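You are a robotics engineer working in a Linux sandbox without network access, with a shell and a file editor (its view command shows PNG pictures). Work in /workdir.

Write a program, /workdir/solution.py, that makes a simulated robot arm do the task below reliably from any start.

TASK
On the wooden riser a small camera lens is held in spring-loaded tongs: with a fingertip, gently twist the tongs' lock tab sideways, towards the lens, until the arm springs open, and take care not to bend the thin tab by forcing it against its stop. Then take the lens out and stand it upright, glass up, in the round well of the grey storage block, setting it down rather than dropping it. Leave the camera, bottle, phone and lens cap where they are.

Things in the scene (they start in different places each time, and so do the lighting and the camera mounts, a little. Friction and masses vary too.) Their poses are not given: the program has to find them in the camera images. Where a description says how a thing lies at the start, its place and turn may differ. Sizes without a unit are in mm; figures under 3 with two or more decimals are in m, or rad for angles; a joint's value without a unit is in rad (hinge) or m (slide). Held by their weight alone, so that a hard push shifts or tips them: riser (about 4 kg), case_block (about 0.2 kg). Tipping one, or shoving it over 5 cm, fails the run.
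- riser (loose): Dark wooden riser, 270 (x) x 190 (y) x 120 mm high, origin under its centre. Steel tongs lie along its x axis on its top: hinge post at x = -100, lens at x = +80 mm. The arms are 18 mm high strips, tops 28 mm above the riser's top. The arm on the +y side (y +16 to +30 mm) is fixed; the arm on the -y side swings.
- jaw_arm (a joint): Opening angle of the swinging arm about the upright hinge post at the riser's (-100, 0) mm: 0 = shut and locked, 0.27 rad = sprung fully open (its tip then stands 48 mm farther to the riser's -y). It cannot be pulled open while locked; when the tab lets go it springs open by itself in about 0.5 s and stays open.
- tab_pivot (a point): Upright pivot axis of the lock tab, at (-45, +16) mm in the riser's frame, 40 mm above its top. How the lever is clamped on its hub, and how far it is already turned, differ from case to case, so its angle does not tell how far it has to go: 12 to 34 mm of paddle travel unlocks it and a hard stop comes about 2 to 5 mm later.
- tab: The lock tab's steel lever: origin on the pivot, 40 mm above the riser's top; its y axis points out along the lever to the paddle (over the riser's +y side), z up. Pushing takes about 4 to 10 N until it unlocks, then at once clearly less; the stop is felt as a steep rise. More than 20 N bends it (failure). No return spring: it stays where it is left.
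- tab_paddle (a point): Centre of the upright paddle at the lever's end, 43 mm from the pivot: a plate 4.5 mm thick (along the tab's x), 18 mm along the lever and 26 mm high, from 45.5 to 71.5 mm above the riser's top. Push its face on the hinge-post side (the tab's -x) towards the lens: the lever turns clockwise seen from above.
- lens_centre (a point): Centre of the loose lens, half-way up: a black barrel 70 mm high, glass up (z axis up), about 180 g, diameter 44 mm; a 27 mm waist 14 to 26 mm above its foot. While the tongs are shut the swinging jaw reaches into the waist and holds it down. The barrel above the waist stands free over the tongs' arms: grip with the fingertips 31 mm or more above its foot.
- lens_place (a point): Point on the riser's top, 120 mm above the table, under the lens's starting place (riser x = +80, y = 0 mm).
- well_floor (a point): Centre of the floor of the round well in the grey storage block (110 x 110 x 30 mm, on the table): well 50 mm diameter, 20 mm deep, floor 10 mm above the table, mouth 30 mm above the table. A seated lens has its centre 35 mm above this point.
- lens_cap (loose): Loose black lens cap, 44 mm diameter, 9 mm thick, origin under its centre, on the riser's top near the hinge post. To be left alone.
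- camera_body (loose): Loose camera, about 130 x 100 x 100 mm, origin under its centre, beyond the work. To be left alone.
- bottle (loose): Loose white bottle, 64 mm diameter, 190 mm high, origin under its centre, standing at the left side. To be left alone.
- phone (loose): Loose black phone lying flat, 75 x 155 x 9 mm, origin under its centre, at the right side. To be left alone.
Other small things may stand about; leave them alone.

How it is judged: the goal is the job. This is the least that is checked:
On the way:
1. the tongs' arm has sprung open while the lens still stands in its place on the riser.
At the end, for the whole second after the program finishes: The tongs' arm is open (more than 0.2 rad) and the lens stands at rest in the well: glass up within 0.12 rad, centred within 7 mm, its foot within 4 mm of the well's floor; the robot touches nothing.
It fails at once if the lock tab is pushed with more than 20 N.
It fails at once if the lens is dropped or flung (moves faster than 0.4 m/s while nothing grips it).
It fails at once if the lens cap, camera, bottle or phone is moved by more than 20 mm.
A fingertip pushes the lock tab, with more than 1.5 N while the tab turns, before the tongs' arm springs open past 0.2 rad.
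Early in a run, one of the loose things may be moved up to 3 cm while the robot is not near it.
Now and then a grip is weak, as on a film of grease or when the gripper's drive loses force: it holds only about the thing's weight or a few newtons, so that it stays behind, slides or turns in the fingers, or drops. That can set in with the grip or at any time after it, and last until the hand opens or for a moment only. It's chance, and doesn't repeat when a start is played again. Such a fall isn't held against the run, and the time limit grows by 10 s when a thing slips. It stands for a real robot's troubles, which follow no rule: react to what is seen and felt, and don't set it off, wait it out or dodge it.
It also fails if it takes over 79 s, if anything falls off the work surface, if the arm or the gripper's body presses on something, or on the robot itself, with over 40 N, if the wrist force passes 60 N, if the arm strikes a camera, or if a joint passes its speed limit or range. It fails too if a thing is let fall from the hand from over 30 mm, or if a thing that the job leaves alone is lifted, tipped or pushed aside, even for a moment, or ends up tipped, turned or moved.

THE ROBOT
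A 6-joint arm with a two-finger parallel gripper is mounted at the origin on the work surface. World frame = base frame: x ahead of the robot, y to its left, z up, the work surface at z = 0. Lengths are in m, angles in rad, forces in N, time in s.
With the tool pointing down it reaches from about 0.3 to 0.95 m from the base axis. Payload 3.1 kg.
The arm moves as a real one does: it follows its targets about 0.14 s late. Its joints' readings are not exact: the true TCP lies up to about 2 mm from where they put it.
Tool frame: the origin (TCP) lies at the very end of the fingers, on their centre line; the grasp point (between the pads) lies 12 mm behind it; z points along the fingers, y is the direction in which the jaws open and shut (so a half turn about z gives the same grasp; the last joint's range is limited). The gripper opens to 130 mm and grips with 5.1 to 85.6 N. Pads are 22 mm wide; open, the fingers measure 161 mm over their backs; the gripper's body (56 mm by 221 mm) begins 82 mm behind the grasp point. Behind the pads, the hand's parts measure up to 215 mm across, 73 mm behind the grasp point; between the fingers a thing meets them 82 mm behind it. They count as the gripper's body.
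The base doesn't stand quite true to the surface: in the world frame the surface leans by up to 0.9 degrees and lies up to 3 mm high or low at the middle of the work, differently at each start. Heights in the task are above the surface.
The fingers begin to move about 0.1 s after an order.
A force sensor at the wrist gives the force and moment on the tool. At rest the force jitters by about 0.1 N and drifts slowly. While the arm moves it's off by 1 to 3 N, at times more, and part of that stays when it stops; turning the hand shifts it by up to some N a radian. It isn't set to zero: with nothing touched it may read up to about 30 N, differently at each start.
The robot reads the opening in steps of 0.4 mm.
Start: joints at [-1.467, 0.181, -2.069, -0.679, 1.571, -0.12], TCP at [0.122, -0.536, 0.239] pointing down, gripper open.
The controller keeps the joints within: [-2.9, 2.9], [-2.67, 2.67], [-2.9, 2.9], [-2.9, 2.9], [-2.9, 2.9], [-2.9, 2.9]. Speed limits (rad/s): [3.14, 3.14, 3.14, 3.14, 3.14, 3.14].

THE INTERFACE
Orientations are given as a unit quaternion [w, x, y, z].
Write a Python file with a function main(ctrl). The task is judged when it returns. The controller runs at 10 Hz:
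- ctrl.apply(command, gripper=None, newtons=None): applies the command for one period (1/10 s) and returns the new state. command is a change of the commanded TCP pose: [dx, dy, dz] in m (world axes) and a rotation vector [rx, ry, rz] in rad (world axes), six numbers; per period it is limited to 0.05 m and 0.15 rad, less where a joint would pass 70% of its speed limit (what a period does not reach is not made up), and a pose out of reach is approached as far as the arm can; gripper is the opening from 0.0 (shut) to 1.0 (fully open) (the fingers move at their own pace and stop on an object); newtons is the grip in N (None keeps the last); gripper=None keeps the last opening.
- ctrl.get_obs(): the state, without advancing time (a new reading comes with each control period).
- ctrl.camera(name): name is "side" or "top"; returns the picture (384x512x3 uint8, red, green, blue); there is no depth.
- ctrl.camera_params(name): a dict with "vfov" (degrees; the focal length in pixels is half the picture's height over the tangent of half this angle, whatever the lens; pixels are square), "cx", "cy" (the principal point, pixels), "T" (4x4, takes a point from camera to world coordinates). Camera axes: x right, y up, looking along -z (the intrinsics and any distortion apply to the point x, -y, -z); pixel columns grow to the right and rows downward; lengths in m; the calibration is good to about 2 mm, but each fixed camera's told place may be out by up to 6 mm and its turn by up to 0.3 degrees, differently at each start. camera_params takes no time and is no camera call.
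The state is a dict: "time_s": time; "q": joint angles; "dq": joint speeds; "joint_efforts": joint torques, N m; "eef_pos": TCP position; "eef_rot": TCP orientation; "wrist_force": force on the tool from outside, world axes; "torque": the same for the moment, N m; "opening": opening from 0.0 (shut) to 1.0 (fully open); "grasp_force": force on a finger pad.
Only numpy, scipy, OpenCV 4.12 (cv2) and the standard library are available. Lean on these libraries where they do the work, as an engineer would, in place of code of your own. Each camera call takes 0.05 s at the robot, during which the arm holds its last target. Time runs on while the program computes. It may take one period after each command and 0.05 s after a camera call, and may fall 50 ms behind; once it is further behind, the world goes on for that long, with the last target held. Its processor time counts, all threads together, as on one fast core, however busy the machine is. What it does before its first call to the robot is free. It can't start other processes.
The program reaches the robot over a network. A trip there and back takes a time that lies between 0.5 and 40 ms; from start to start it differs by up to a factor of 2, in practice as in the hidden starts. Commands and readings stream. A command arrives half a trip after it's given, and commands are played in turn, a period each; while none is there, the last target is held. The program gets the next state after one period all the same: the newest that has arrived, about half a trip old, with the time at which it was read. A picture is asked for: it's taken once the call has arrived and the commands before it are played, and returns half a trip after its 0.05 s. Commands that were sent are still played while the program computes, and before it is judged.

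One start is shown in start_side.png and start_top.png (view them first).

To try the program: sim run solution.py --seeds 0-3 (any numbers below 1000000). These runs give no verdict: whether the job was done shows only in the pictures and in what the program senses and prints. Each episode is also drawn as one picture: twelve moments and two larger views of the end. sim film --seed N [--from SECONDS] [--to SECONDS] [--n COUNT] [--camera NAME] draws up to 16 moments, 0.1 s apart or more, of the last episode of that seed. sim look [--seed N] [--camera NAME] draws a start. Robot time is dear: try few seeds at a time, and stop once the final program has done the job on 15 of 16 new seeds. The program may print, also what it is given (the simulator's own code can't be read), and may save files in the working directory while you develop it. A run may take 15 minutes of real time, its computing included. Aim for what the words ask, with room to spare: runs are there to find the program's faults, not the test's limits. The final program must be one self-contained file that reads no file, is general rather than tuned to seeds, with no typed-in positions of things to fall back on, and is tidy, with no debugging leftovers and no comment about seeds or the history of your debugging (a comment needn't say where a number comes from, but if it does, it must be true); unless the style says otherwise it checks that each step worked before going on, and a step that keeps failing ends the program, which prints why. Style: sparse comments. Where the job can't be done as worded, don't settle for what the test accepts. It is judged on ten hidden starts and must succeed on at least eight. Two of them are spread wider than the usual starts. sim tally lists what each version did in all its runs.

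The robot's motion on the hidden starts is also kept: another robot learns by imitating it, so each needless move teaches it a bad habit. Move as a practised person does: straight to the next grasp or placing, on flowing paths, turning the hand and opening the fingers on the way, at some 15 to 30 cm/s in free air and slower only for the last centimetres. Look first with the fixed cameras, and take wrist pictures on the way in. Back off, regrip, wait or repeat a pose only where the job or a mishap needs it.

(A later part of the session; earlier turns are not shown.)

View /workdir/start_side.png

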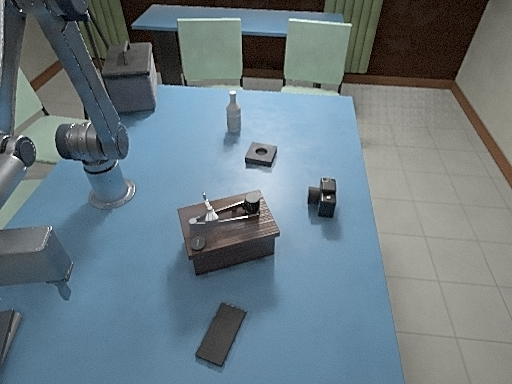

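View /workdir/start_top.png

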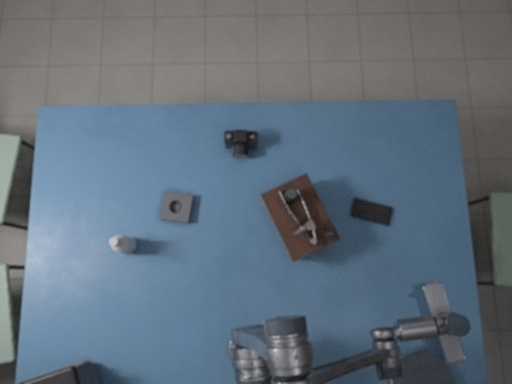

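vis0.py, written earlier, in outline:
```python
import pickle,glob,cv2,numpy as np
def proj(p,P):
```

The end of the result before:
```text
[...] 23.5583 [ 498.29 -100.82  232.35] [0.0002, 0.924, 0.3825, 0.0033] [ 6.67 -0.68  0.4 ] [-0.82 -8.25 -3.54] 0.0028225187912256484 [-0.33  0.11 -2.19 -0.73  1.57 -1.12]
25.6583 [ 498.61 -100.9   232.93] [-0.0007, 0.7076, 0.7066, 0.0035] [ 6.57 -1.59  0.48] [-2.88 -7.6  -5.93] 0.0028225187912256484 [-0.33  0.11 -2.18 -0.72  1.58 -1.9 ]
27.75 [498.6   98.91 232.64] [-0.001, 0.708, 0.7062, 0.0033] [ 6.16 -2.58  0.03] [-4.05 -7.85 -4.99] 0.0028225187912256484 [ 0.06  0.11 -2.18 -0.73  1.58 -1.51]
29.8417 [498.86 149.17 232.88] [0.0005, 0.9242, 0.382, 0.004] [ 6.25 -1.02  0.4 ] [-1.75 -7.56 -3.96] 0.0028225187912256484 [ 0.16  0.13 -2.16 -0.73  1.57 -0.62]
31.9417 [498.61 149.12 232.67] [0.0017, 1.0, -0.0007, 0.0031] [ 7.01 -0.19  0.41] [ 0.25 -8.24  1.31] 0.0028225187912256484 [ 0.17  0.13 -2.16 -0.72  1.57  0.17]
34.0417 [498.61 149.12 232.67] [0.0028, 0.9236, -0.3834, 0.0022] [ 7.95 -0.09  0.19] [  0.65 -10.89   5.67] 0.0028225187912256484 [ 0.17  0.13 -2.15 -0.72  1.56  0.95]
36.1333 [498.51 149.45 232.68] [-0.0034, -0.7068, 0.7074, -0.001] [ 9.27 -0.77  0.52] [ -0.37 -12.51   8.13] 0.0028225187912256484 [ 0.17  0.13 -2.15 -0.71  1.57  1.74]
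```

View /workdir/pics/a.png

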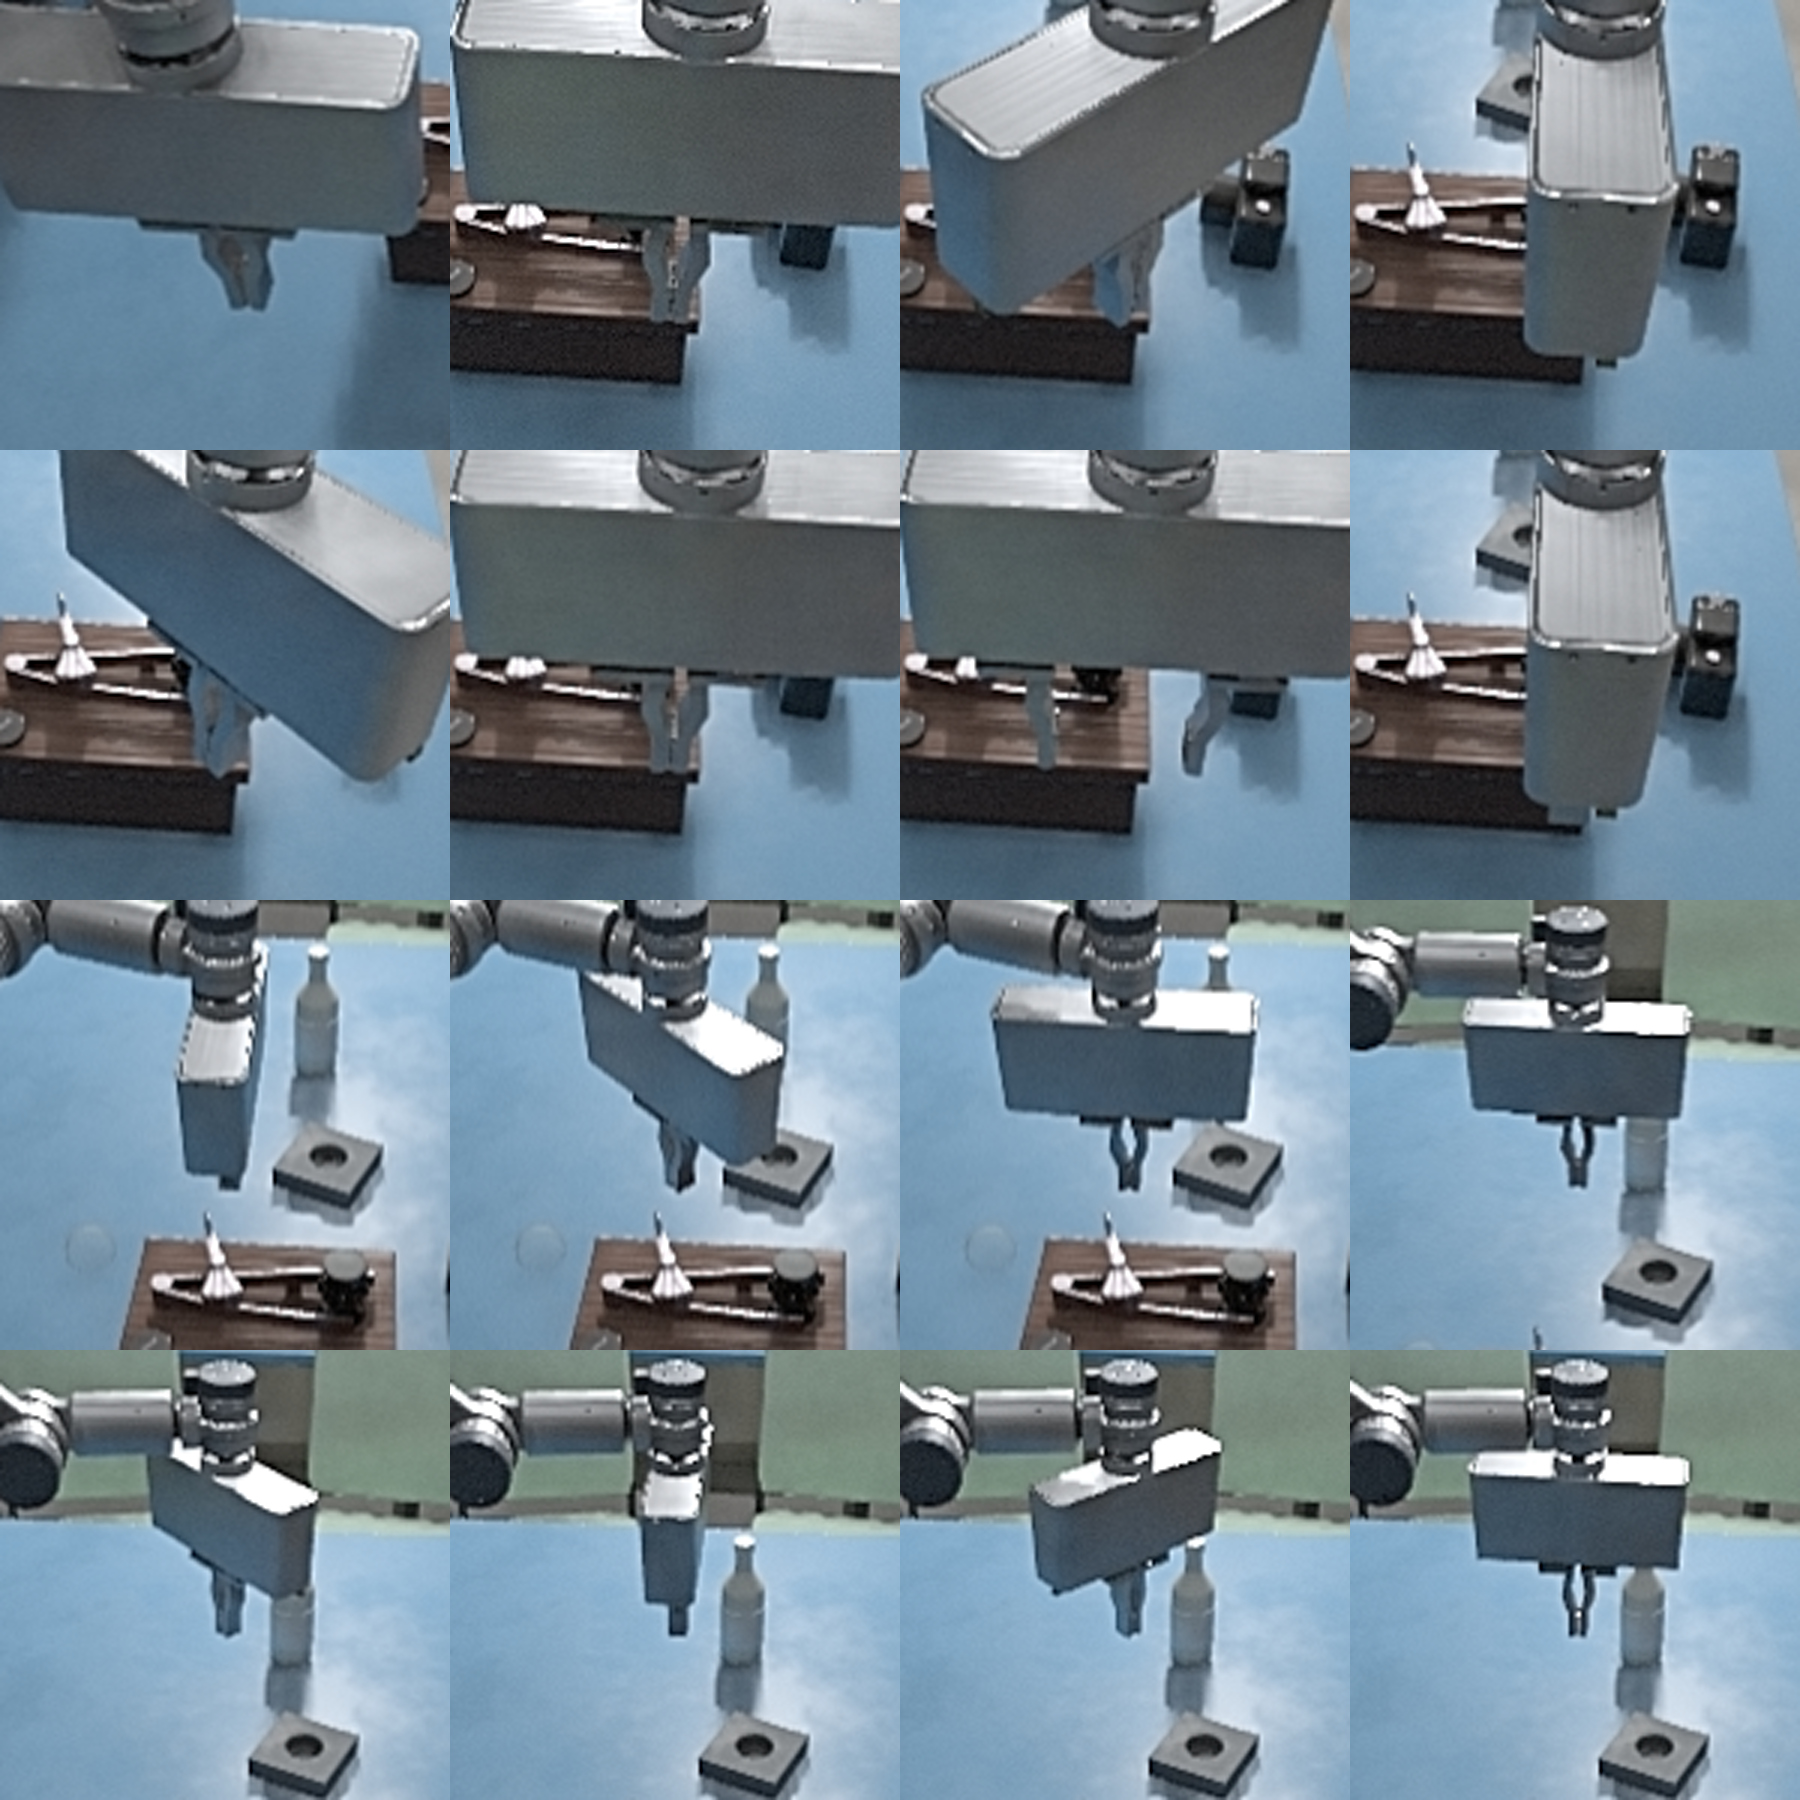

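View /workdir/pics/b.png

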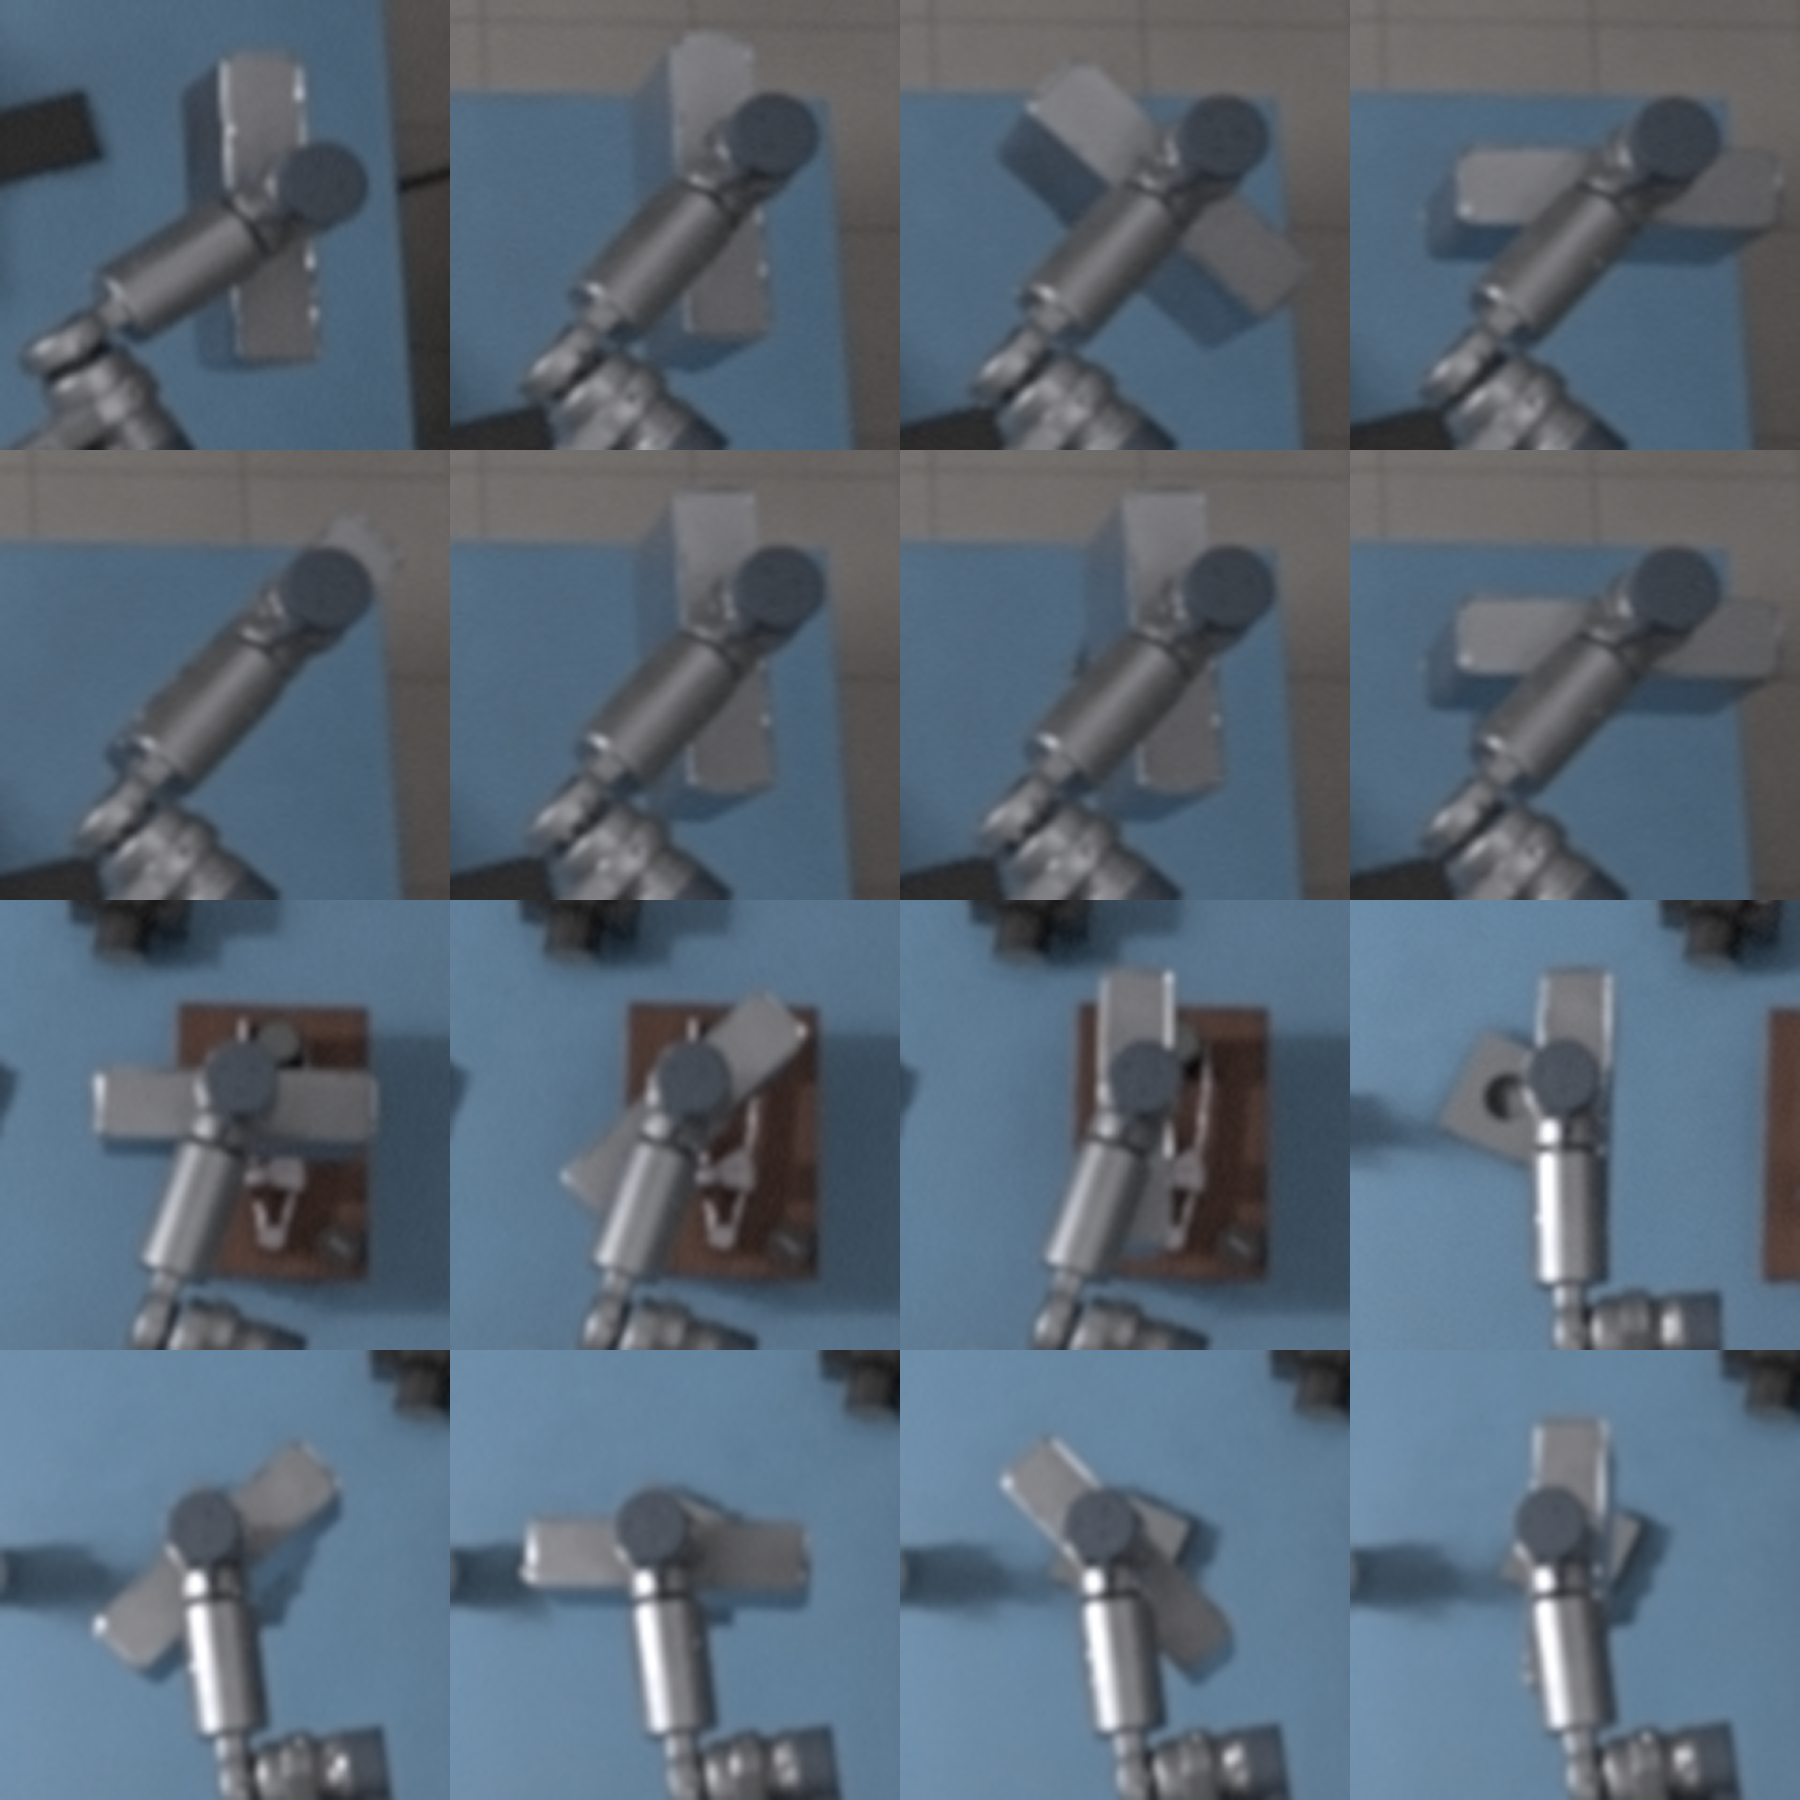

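```bash
cd /workdir; cat > fit0.py <<'E'
from vis0 import *
from scipy.spatial.transform import Rotation as Ro
d=pickle.load(open('data/cal3.pkl','rb'))
def rr(a,b,r):
    t=np.linspace(0,np.pi/2,5);o=[]
    for k,(sx,sy) in enumerate(((1,1),(-1,1),(-1,-1),(1,-1))):
        o.append(np.c_[sx*(a-r)+r*np.cos(t+k*np.pi/2),sy*(b-r)+r*np.sin(t+k*np.pi/2)])
    return np.vstack(o)
def tri(obs):
    A=np.zeros((3,3));b=np.zeros(3)
    for p,u in obs:
        f=192/np.tan(np.radians(p['vfov'])/2);T=np.array(p['T'])
        v=T[:3,:3]@[(u[0]-p['cx'])/f,-(u[1]-p['cy'])/f,-1];v/=np.linalg.norm(v)
        M=np.eye(3)-np.outer(v,v);A+=M;b+=M@T[:3,3]
    return np.linalg.solve(A,b)
s0=pickle.load(open('data/s00.pkl','rb'))
print('stand',tri([(s0['top_p'],(298,247)),(s0['side_p'],(180,210))]))
L=[]
for n,ids,h,k in(('side',(1,3,9,10),.17,75),('top',(0,8,10,13),.2,50)):
  for i in ids:
    s=d['shots'][i];p=s['obs']['eef_pos'];R=Ro.from_quat(s['obs']['eef_rot'],scalar_first=True)
    if n=='side':k=130 if i<5 else 75
    u=proj(d[n+'_p'],p+[0,0,h]).round()
    z=800/(2*k+1)
    im=cv2.resize(cv2.getRectSubPix(np.mean(s[n],0).astype('u1'),(2*k+1,2*k+1),tuple(u)),(800,800),interpolation=cv2.INTER_CUBIC)
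    for ring,zz in((rr(.028,.1105,.008),.094),(rr(.028,.1105,.008),.18),(rr(.03,.03,.03),.33),(rr(.011,.008,.001),0)):
        q=(proj(d[n+'_p'],R.apply(np.c_[ring,-zz+0*ring[:,0]])+p)-u)*z+399.5
        cv2.polylines(im,[np.int32(q*16)],True,(255,255,0),1,cv2.LINE_AA,4)
    L.append(im)
cv2.imwrite('pics/a.png',np.vstack([np.hstack(L[:2]),np.hstack(L[2:4])])[...,::-1])
cv2.imwrite('pics/b.png',np.vstack([np.hstack(L[4:6]),np.hstack(L[6:])])[...,::-1])
E
python3 fit0.py
```

View /workdir/pics/a.png

View /workdir/pics/b.png

```text
stand [ 0.34098999 -0.18795065  0.156956  ]
```

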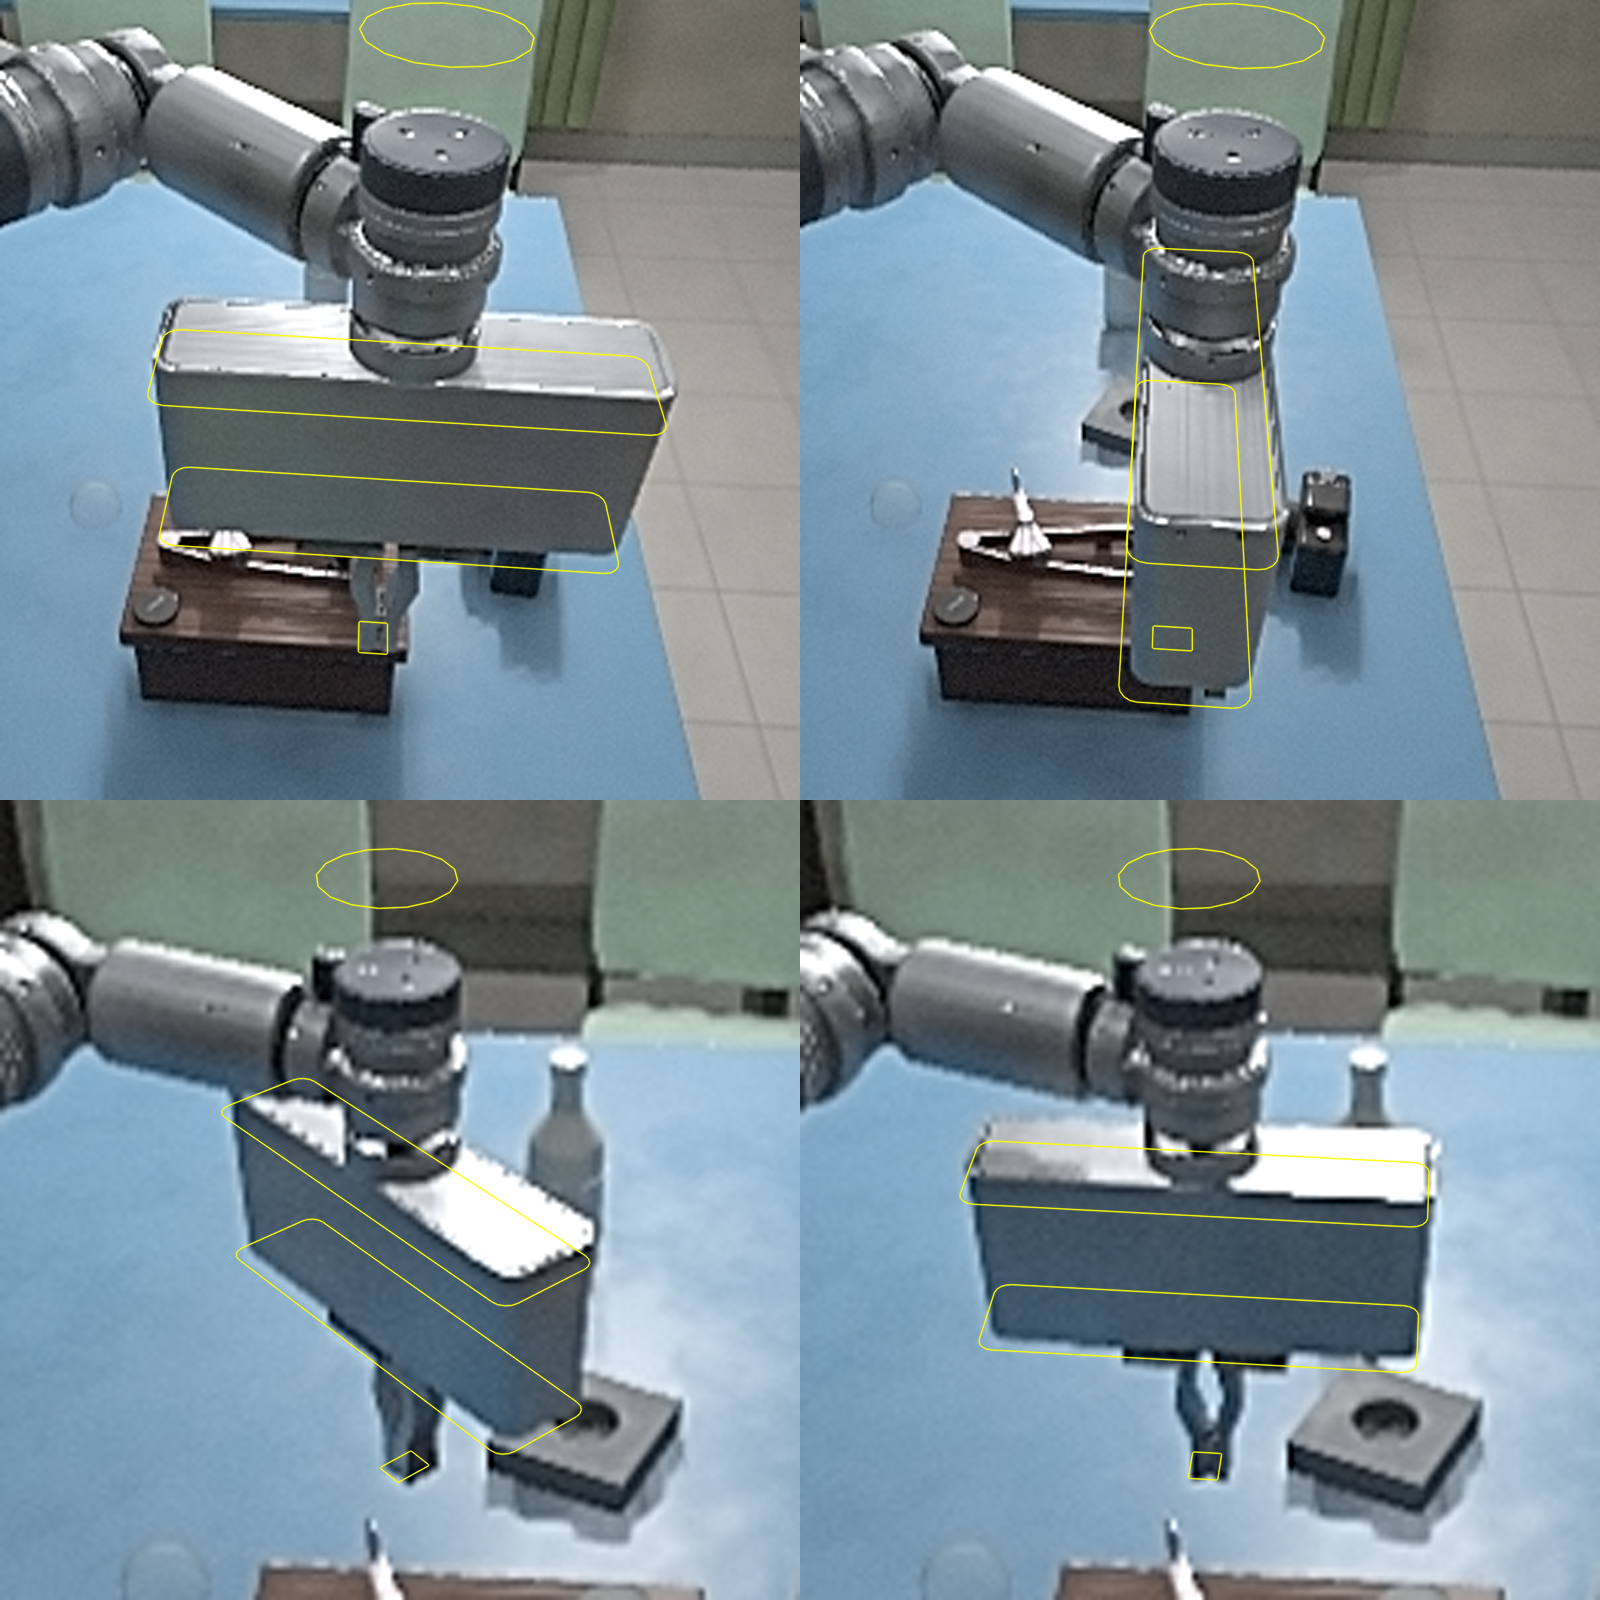

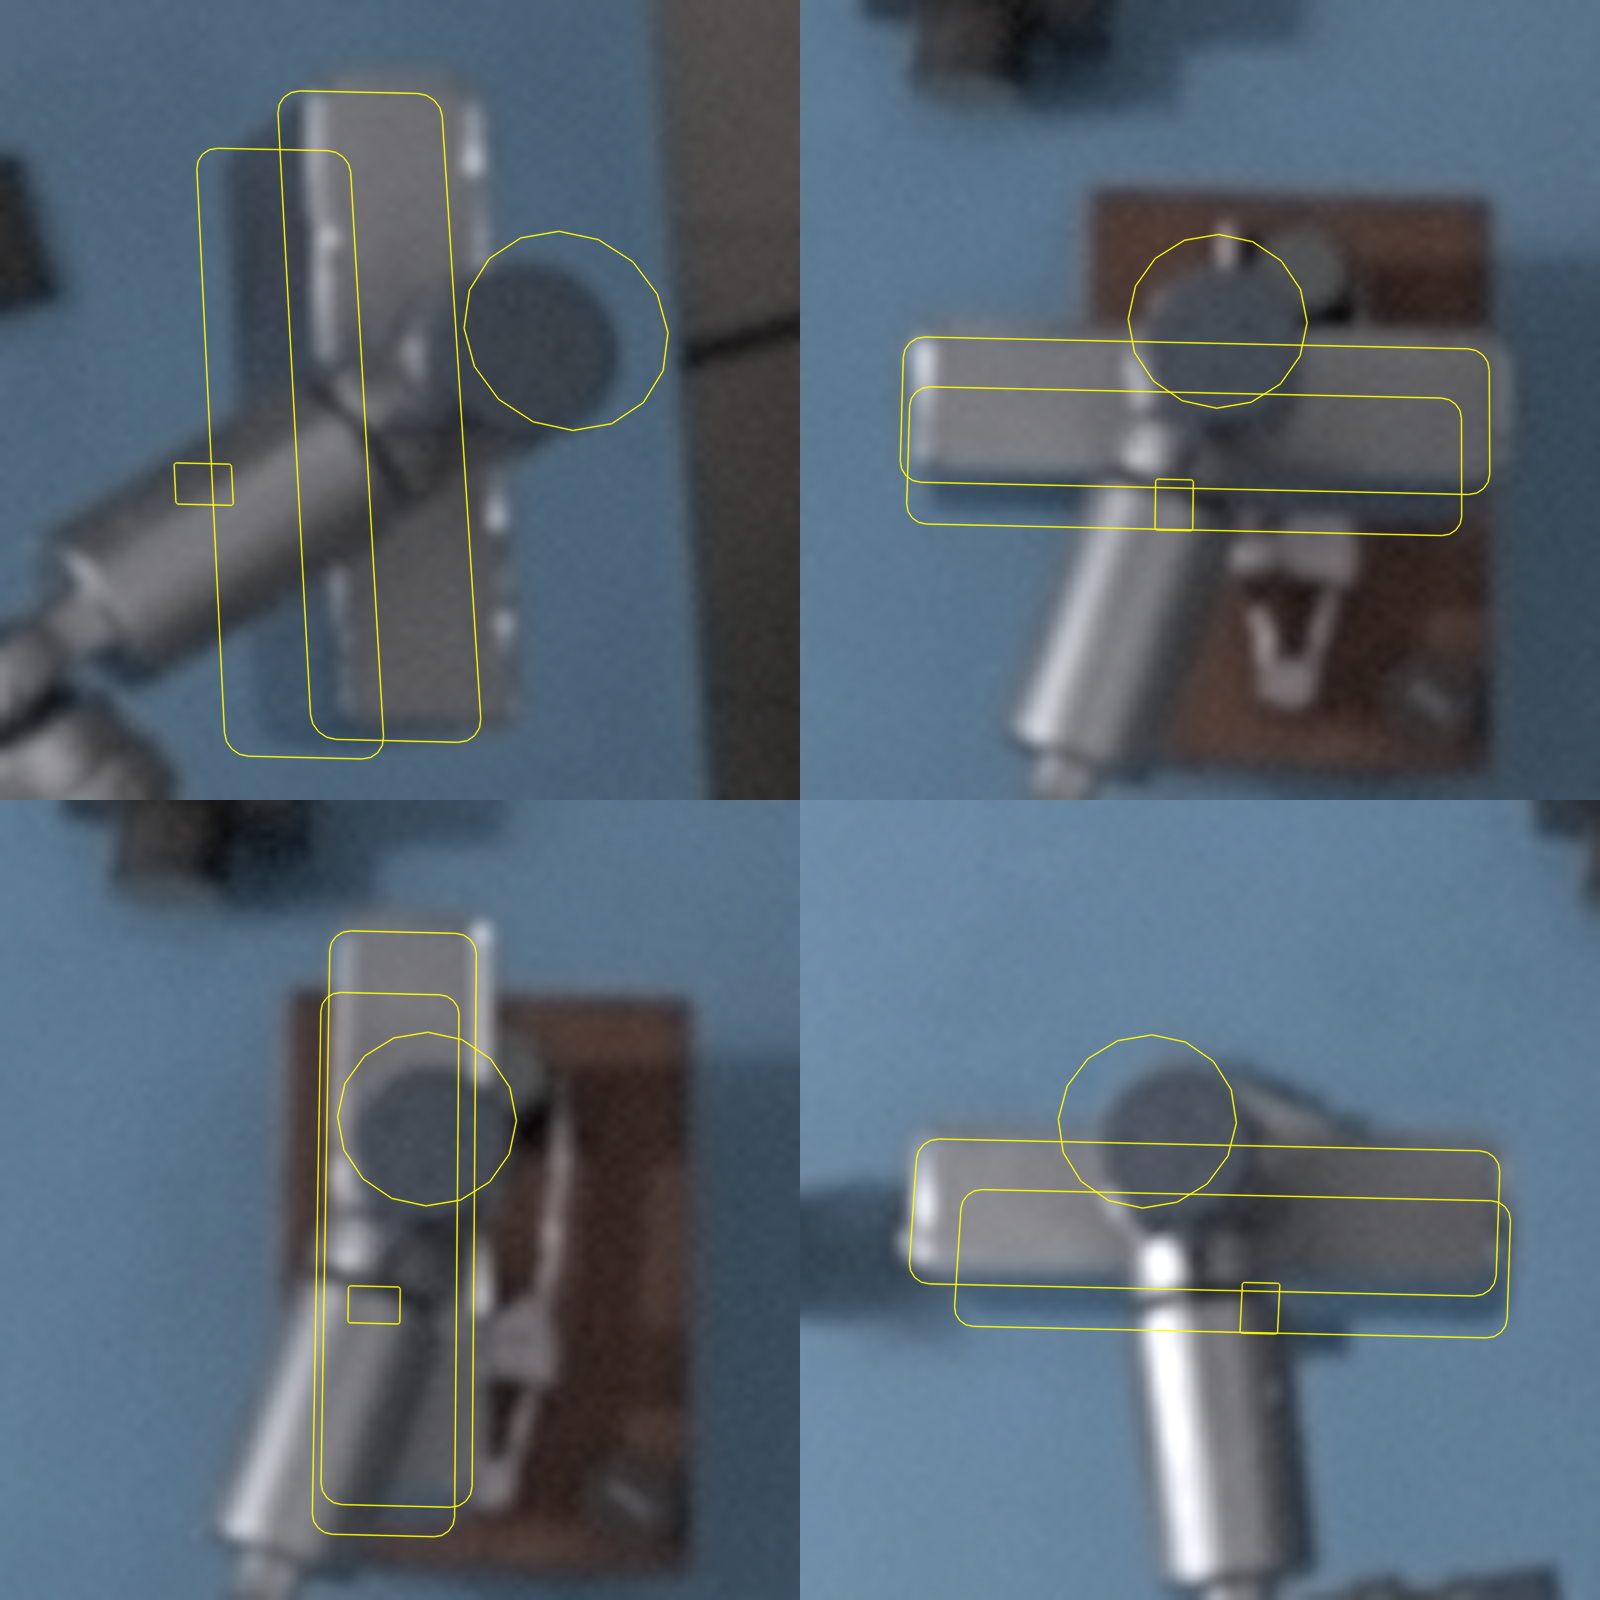

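```bash
cd /workdir; cat > vis.py <<'E'
"""Unlock the tongs with a fingertip, take the lens out and stand it in the storage block's well."""
import cv2
import numpy as np
from scipy.spatial.transform import Rotation

cv2.setNumThreads(1)

RISER_HALF, RISER_TOP = (0.135, 0.095), 0.120
BLOCK_HALF, BLOCK_TOP = (0.055, 0.055), 0.030
WELL_RADIUS, WELL_FLOOR = 0.025, 0.010
LENS_RADIUS, LENS_HEIGHT = 0.022, 0.070
LENS_PLACE = np.array([0.080, 0.0, RISER_TOP])
HINGE = np.array([-0.100, 0.0, RISER_TOP])
PIVOT = np.array([-0.045, 0.016, RISER_TOP])
# The hand's outline as it shows in pictures; heights are above the fingertips.
BODY_HALF, BODY_CORNER, BODY_SPAN = (0.028, 0.1105), 0.010, (0.103, 0.192)
CAP_RADIUS, CAP_TOP = 0.027, 0.285
UP = np.array([0.0, 0.0, 1.0])


class Failure(Exception):
    pass


def rot(vector):
    return cv2.Rodrigues(np.asarray(vector, float))[0]


def heading(angle):
    angle = np.asarray(angle)
    return np.stack([np.cos(angle), np.sin(angle), np.zeros(angle.shape)], -1)


def wrap(angle, period=2 * np.pi):
    return (angle + period / 2) % period - period / 2


def sample(image, pixels):
    flat = pixels.reshape(len(pixels), -1, 2).astype(np.float32)
    out = cv2.remap(image, flat, None, cv2.INTER_LINEAR, borderMode=cv2.BORDER_REPLICATE)
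    return out.reshape(pixels.shape[:-1] + image.shape[2:])


def blueness(image):
    return (image[..., 2] - image[..., 0]) / (image.sum(-1) + 1)


# An outline is a set of points, each with the direction of the edge through it.
def circle(radius, z, count=24):
    angles = np.linspace(0, 2 * np.pi, count, endpoint=False)
    return np.stack([radius * heading(angles) + z * UP, heading(angles + np.pi / 2)], 1)


def rectangle(half, z, margin, spacing=0.007):
    edges = []
    for k in range(4):
        out, along = heading(k * np.pi / 2), heading((k + 1) * np.pi / 2)
        reach = half[(k + 1) % 2] - margin
        edges += [(half[k % 2] * out + s * along + z * UP, along)
                  for s in np.linspace(-reach, reach, int(2 * reach / spacing) + 1)]
    return np.array(edges)


def facing(outline, eye):
    return np.einsum("ij,ij->i", np.cross(outline[:, 1], UP), eye - outline[:, 0]) > 0


def flanks(centre, radius, span, eye, count):
    """The two upright edges that a cylinder shows to the eye."""
    across = np.cross(UP, eye - centre)
    across *= radius / np.linalg.norm(across)
    return np.array([[(centre + side * across + z * UP, UP) for z in np.linspace(*span, count)]
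                     for side in (-1, 1)])


def riser_outline(eye):
    top = rectangle(RISER_HALF, RISER_TOP, 0.008)
    glass = circle(LENS_RADIUS, LENS_HEIGHT)
    glass[:, 0] += LENS_PLACE
    return np.vstack([top[~facing(top, eye)], top[facing(top, eye)][::2], glass])


def block_outline(eye):
    return np.vstack([rectangle(BLOCK_HALF, BLOCK_TOP, 0.007, 0.006), circle(WELL_RADIUS, BLOCK_TOP)])


def hand_outline(eye):
    top = rectangle(BODY_HALF, BODY_SPAN[1], BODY_CORNER)
    parts = [top, circle(CAP_RADIUS, CAP_TOP)]
    if eye[2] < 2 * np.hypot(*eye[:2]):
        bottom = rectangle(BODY_HALF, BODY_SPAN[0], BODY_CORNER)
        parts.append(bottom[facing(bottom, eye) & (np.abs(bottom[:, 0, 1]) > 0.05)])
        corners = (np.array(BODY_HALF + (0,)) - BODY_CORNER) * [[1, 1, 0], [1, -1, 0], [-1, 1, 0], [-1, -1, 0]]
        bearing = np.cross(eye, corners)[:, 2] / np.linalg.norm((corners - eye)[:, :2], axis=1)
        span = (BODY_SPAN[0] + 0.01, BODY_SPAN[1] - 0.01)
        parts.append(flanks(corners[bearing.argmin()], BODY_CORNER, span, eye, 10)[0])
        parts.append(flanks(corners[bearing.argmax()], BODY_CORNER, span, eye, 10)[1])
    return np.vstack(parts)
E
cat > fit1.py <<'E'
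import vis,pickle,numpy as np,cv2
from vis import *
from scipy.optimize import least_squares
d=pickle.load(open('data/cal3.pkl','rb'))
def proj(n,x,P):
    p=d[n+'_p'];e=x[:6] if n=='top' else x[6:12];k=x[12 if n=='top' else 13]
    f=192/np.tan(np.radians(p['vfov'])/2); T=np.array(p['T'])
    c=(P-T[:3,3]-e[:3])@(rot(e[3:])@T[:3,:3])
    u=np.stack([c[...,0]/-c[...,2],c[...,1]/c[...,2]],-1)
    u=u*(1+k*(u**2).sum(-1,keepdims=True))
    return u*f+[p['cx'],p['cy']]
def pose(s):
    return Rotation.from_quat(s['obs']['eef_rot'],scalar_first=True).as_matrix()@np.diag([1,-1,-1]),s['obs']['eef_pos']
def model(n,s,x,O):
    P=O[:,0].copy()
    cap=P[:,2]>.25; 
    P[cap,:2]*=1+x[14]/.027; P[cap,2]+=x[15]
    b=~cap
    P[b,0]*=1+x[16]/.028;P[b,1]*=1+x[17]/.1105
    P[b&(P[:,2]>.19),2]+=x[18];P[b&(P[:,2]<.105),2]+=x[19]
    P[b,0]+=x[20];P[b,1]+=x[21]
    R,t=pose(s)
    return proj(n,x,P@R.T+t)
x=np.zeros(22)
sig=np.r_[[.0035]*3,[.002]*3,[.0035]*3,[.002]*3,.1,.1,[.01]*8]
for it,W in enumerate((5,4,3,2,1.5,1.5)):
    M=[]
    for s in d['shots']:
        for n in('top','side'):
            R,t=pose(s);eye=(np.array(d[n+'_p']['T'])[:3,3]-t)@R
            O=hand_outline(eye);u=model(n,s,x,O)
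            O2=O.copy();tg=proj(n,x,(O[:,0]+.001*O[:,1])@R.T+t)-proj(n,x,O[:,0]@R.T+t)
            N=tg[:,::-1]*[1,-1];N/=np.linalg.norm(N,axis=1)[:,None]
            im=cv2.GaussianBlur(np.mean(s[n],0).astype('f4'),(0,0),.7)
            o=np.arange(-W,W+.01,.1)
            pp=u[:,None]+o[:,None]*N[:,None]
            g=np.linalg.norm(sample(im,pp+.5*N[:,None])-sample(im,pp-.5*N[:,None]),axis=-1)
            j=g.argmax(1);ok=(j>0)&(j<len(o)-1)&(g.max(1)>8)
            M.append((n,s,O[ok],N[ok],(u+o[j,None]*N)[ok]))
    def f(x): return np.concatenate([((model(n,s,x,O)-u)*N).sum(1) for n,s,O,N,u in M]+[x/sig*.5])
    r=least_squares(f,x,loss='cauchy',f_scale=.5,x_scale=sig);x=r.x
    print(np.median(abs(r.fun)).round(3),(x*1e3).round(1))
L=[]
for n,s,O,N,u in [M[i] for i in (3,7,19,21,29,0,16,20,26)]:
    m=model(n,s,x,O);c=m.mean(0).round();k=int(np.ptp(m,axis=0).max()*.62);z=600/(2*k+1)
    im=cv2.resize(cv2.getRectSubPix(np.mean(s[n],0).astype('u1'),(2*k+1,2*k+1),tuple(c)),(600,600),interpolation=cv2.INTER_CUBIC)
    for a,b in zip(m,u):
        cv2.circle(im,np.int32((a-c)*z+300),2,(255,255,0),-1);cv2.circle(im,np.int32((b-c)*z+300),1,(255,0,0),-1)
    L.append(im)
cv2.imwrite('pics/a.png',np.vstack([np.hstack(L[i:i+3]) for i in(0,3,6)])[...,::-1])
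E
python3 fit1.py
```

View /workdir/pics/a.png

```text
0.675 [-3.9  2.2  7.1  1.4  0.2  0.7 -0.7 -8.7 -1.8  3.8  2.8  0.9 51.  16.4
  0.4  0.7 -0.4 -0.6 -0.  -5.7  0.2 -0.1]
0.605 [-5.8  3.3  4.   0.6 -1.5  0.7 -0.9 -8.6 -3.5  3.9  2.7  0.9 47.3 10.1
  0.8 -0.6 -0.2 -0.4 -1.3 -7.2  0.2 -0.1]
0.587 [-5.   3.3  3.6  0.6 -0.8  0.4 -0.8 -8.3 -5.2  4.   2.8  0.9 49.3 10.1
  0.8 -2.  -0.2 -0.5 -2.6 -8.5  0.1 -0.1]
0.49 [-6.3  2.2  5.5  1.4 -1.7  0.9 -0.9 -8.2 -3.4  3.8  2.9  0.7 52.1  5.
  0.7 -0.2 -0.1 -0.4 -0.8 -6.7  0.2 -0.2]
0.42 [-6.1  2.8  4.8  1.1 -1.5  0.6 -0.9 -8.7 -3.6  3.8  2.8  0.8 52.1  9.7
  0.7 -0.9 -0.  -0.3 -1.4 -7.3  0.2 -0.2]
0.415 [-5.2  2.2  4.1  1.6 -0.8  0.5 -1.  -9.  -3.8  3.7  2.5  0.7 48.7  9.5
  0.6 -1.3 -0.  -0.3 -1.9 -7.8  0.2 -0.3]
```

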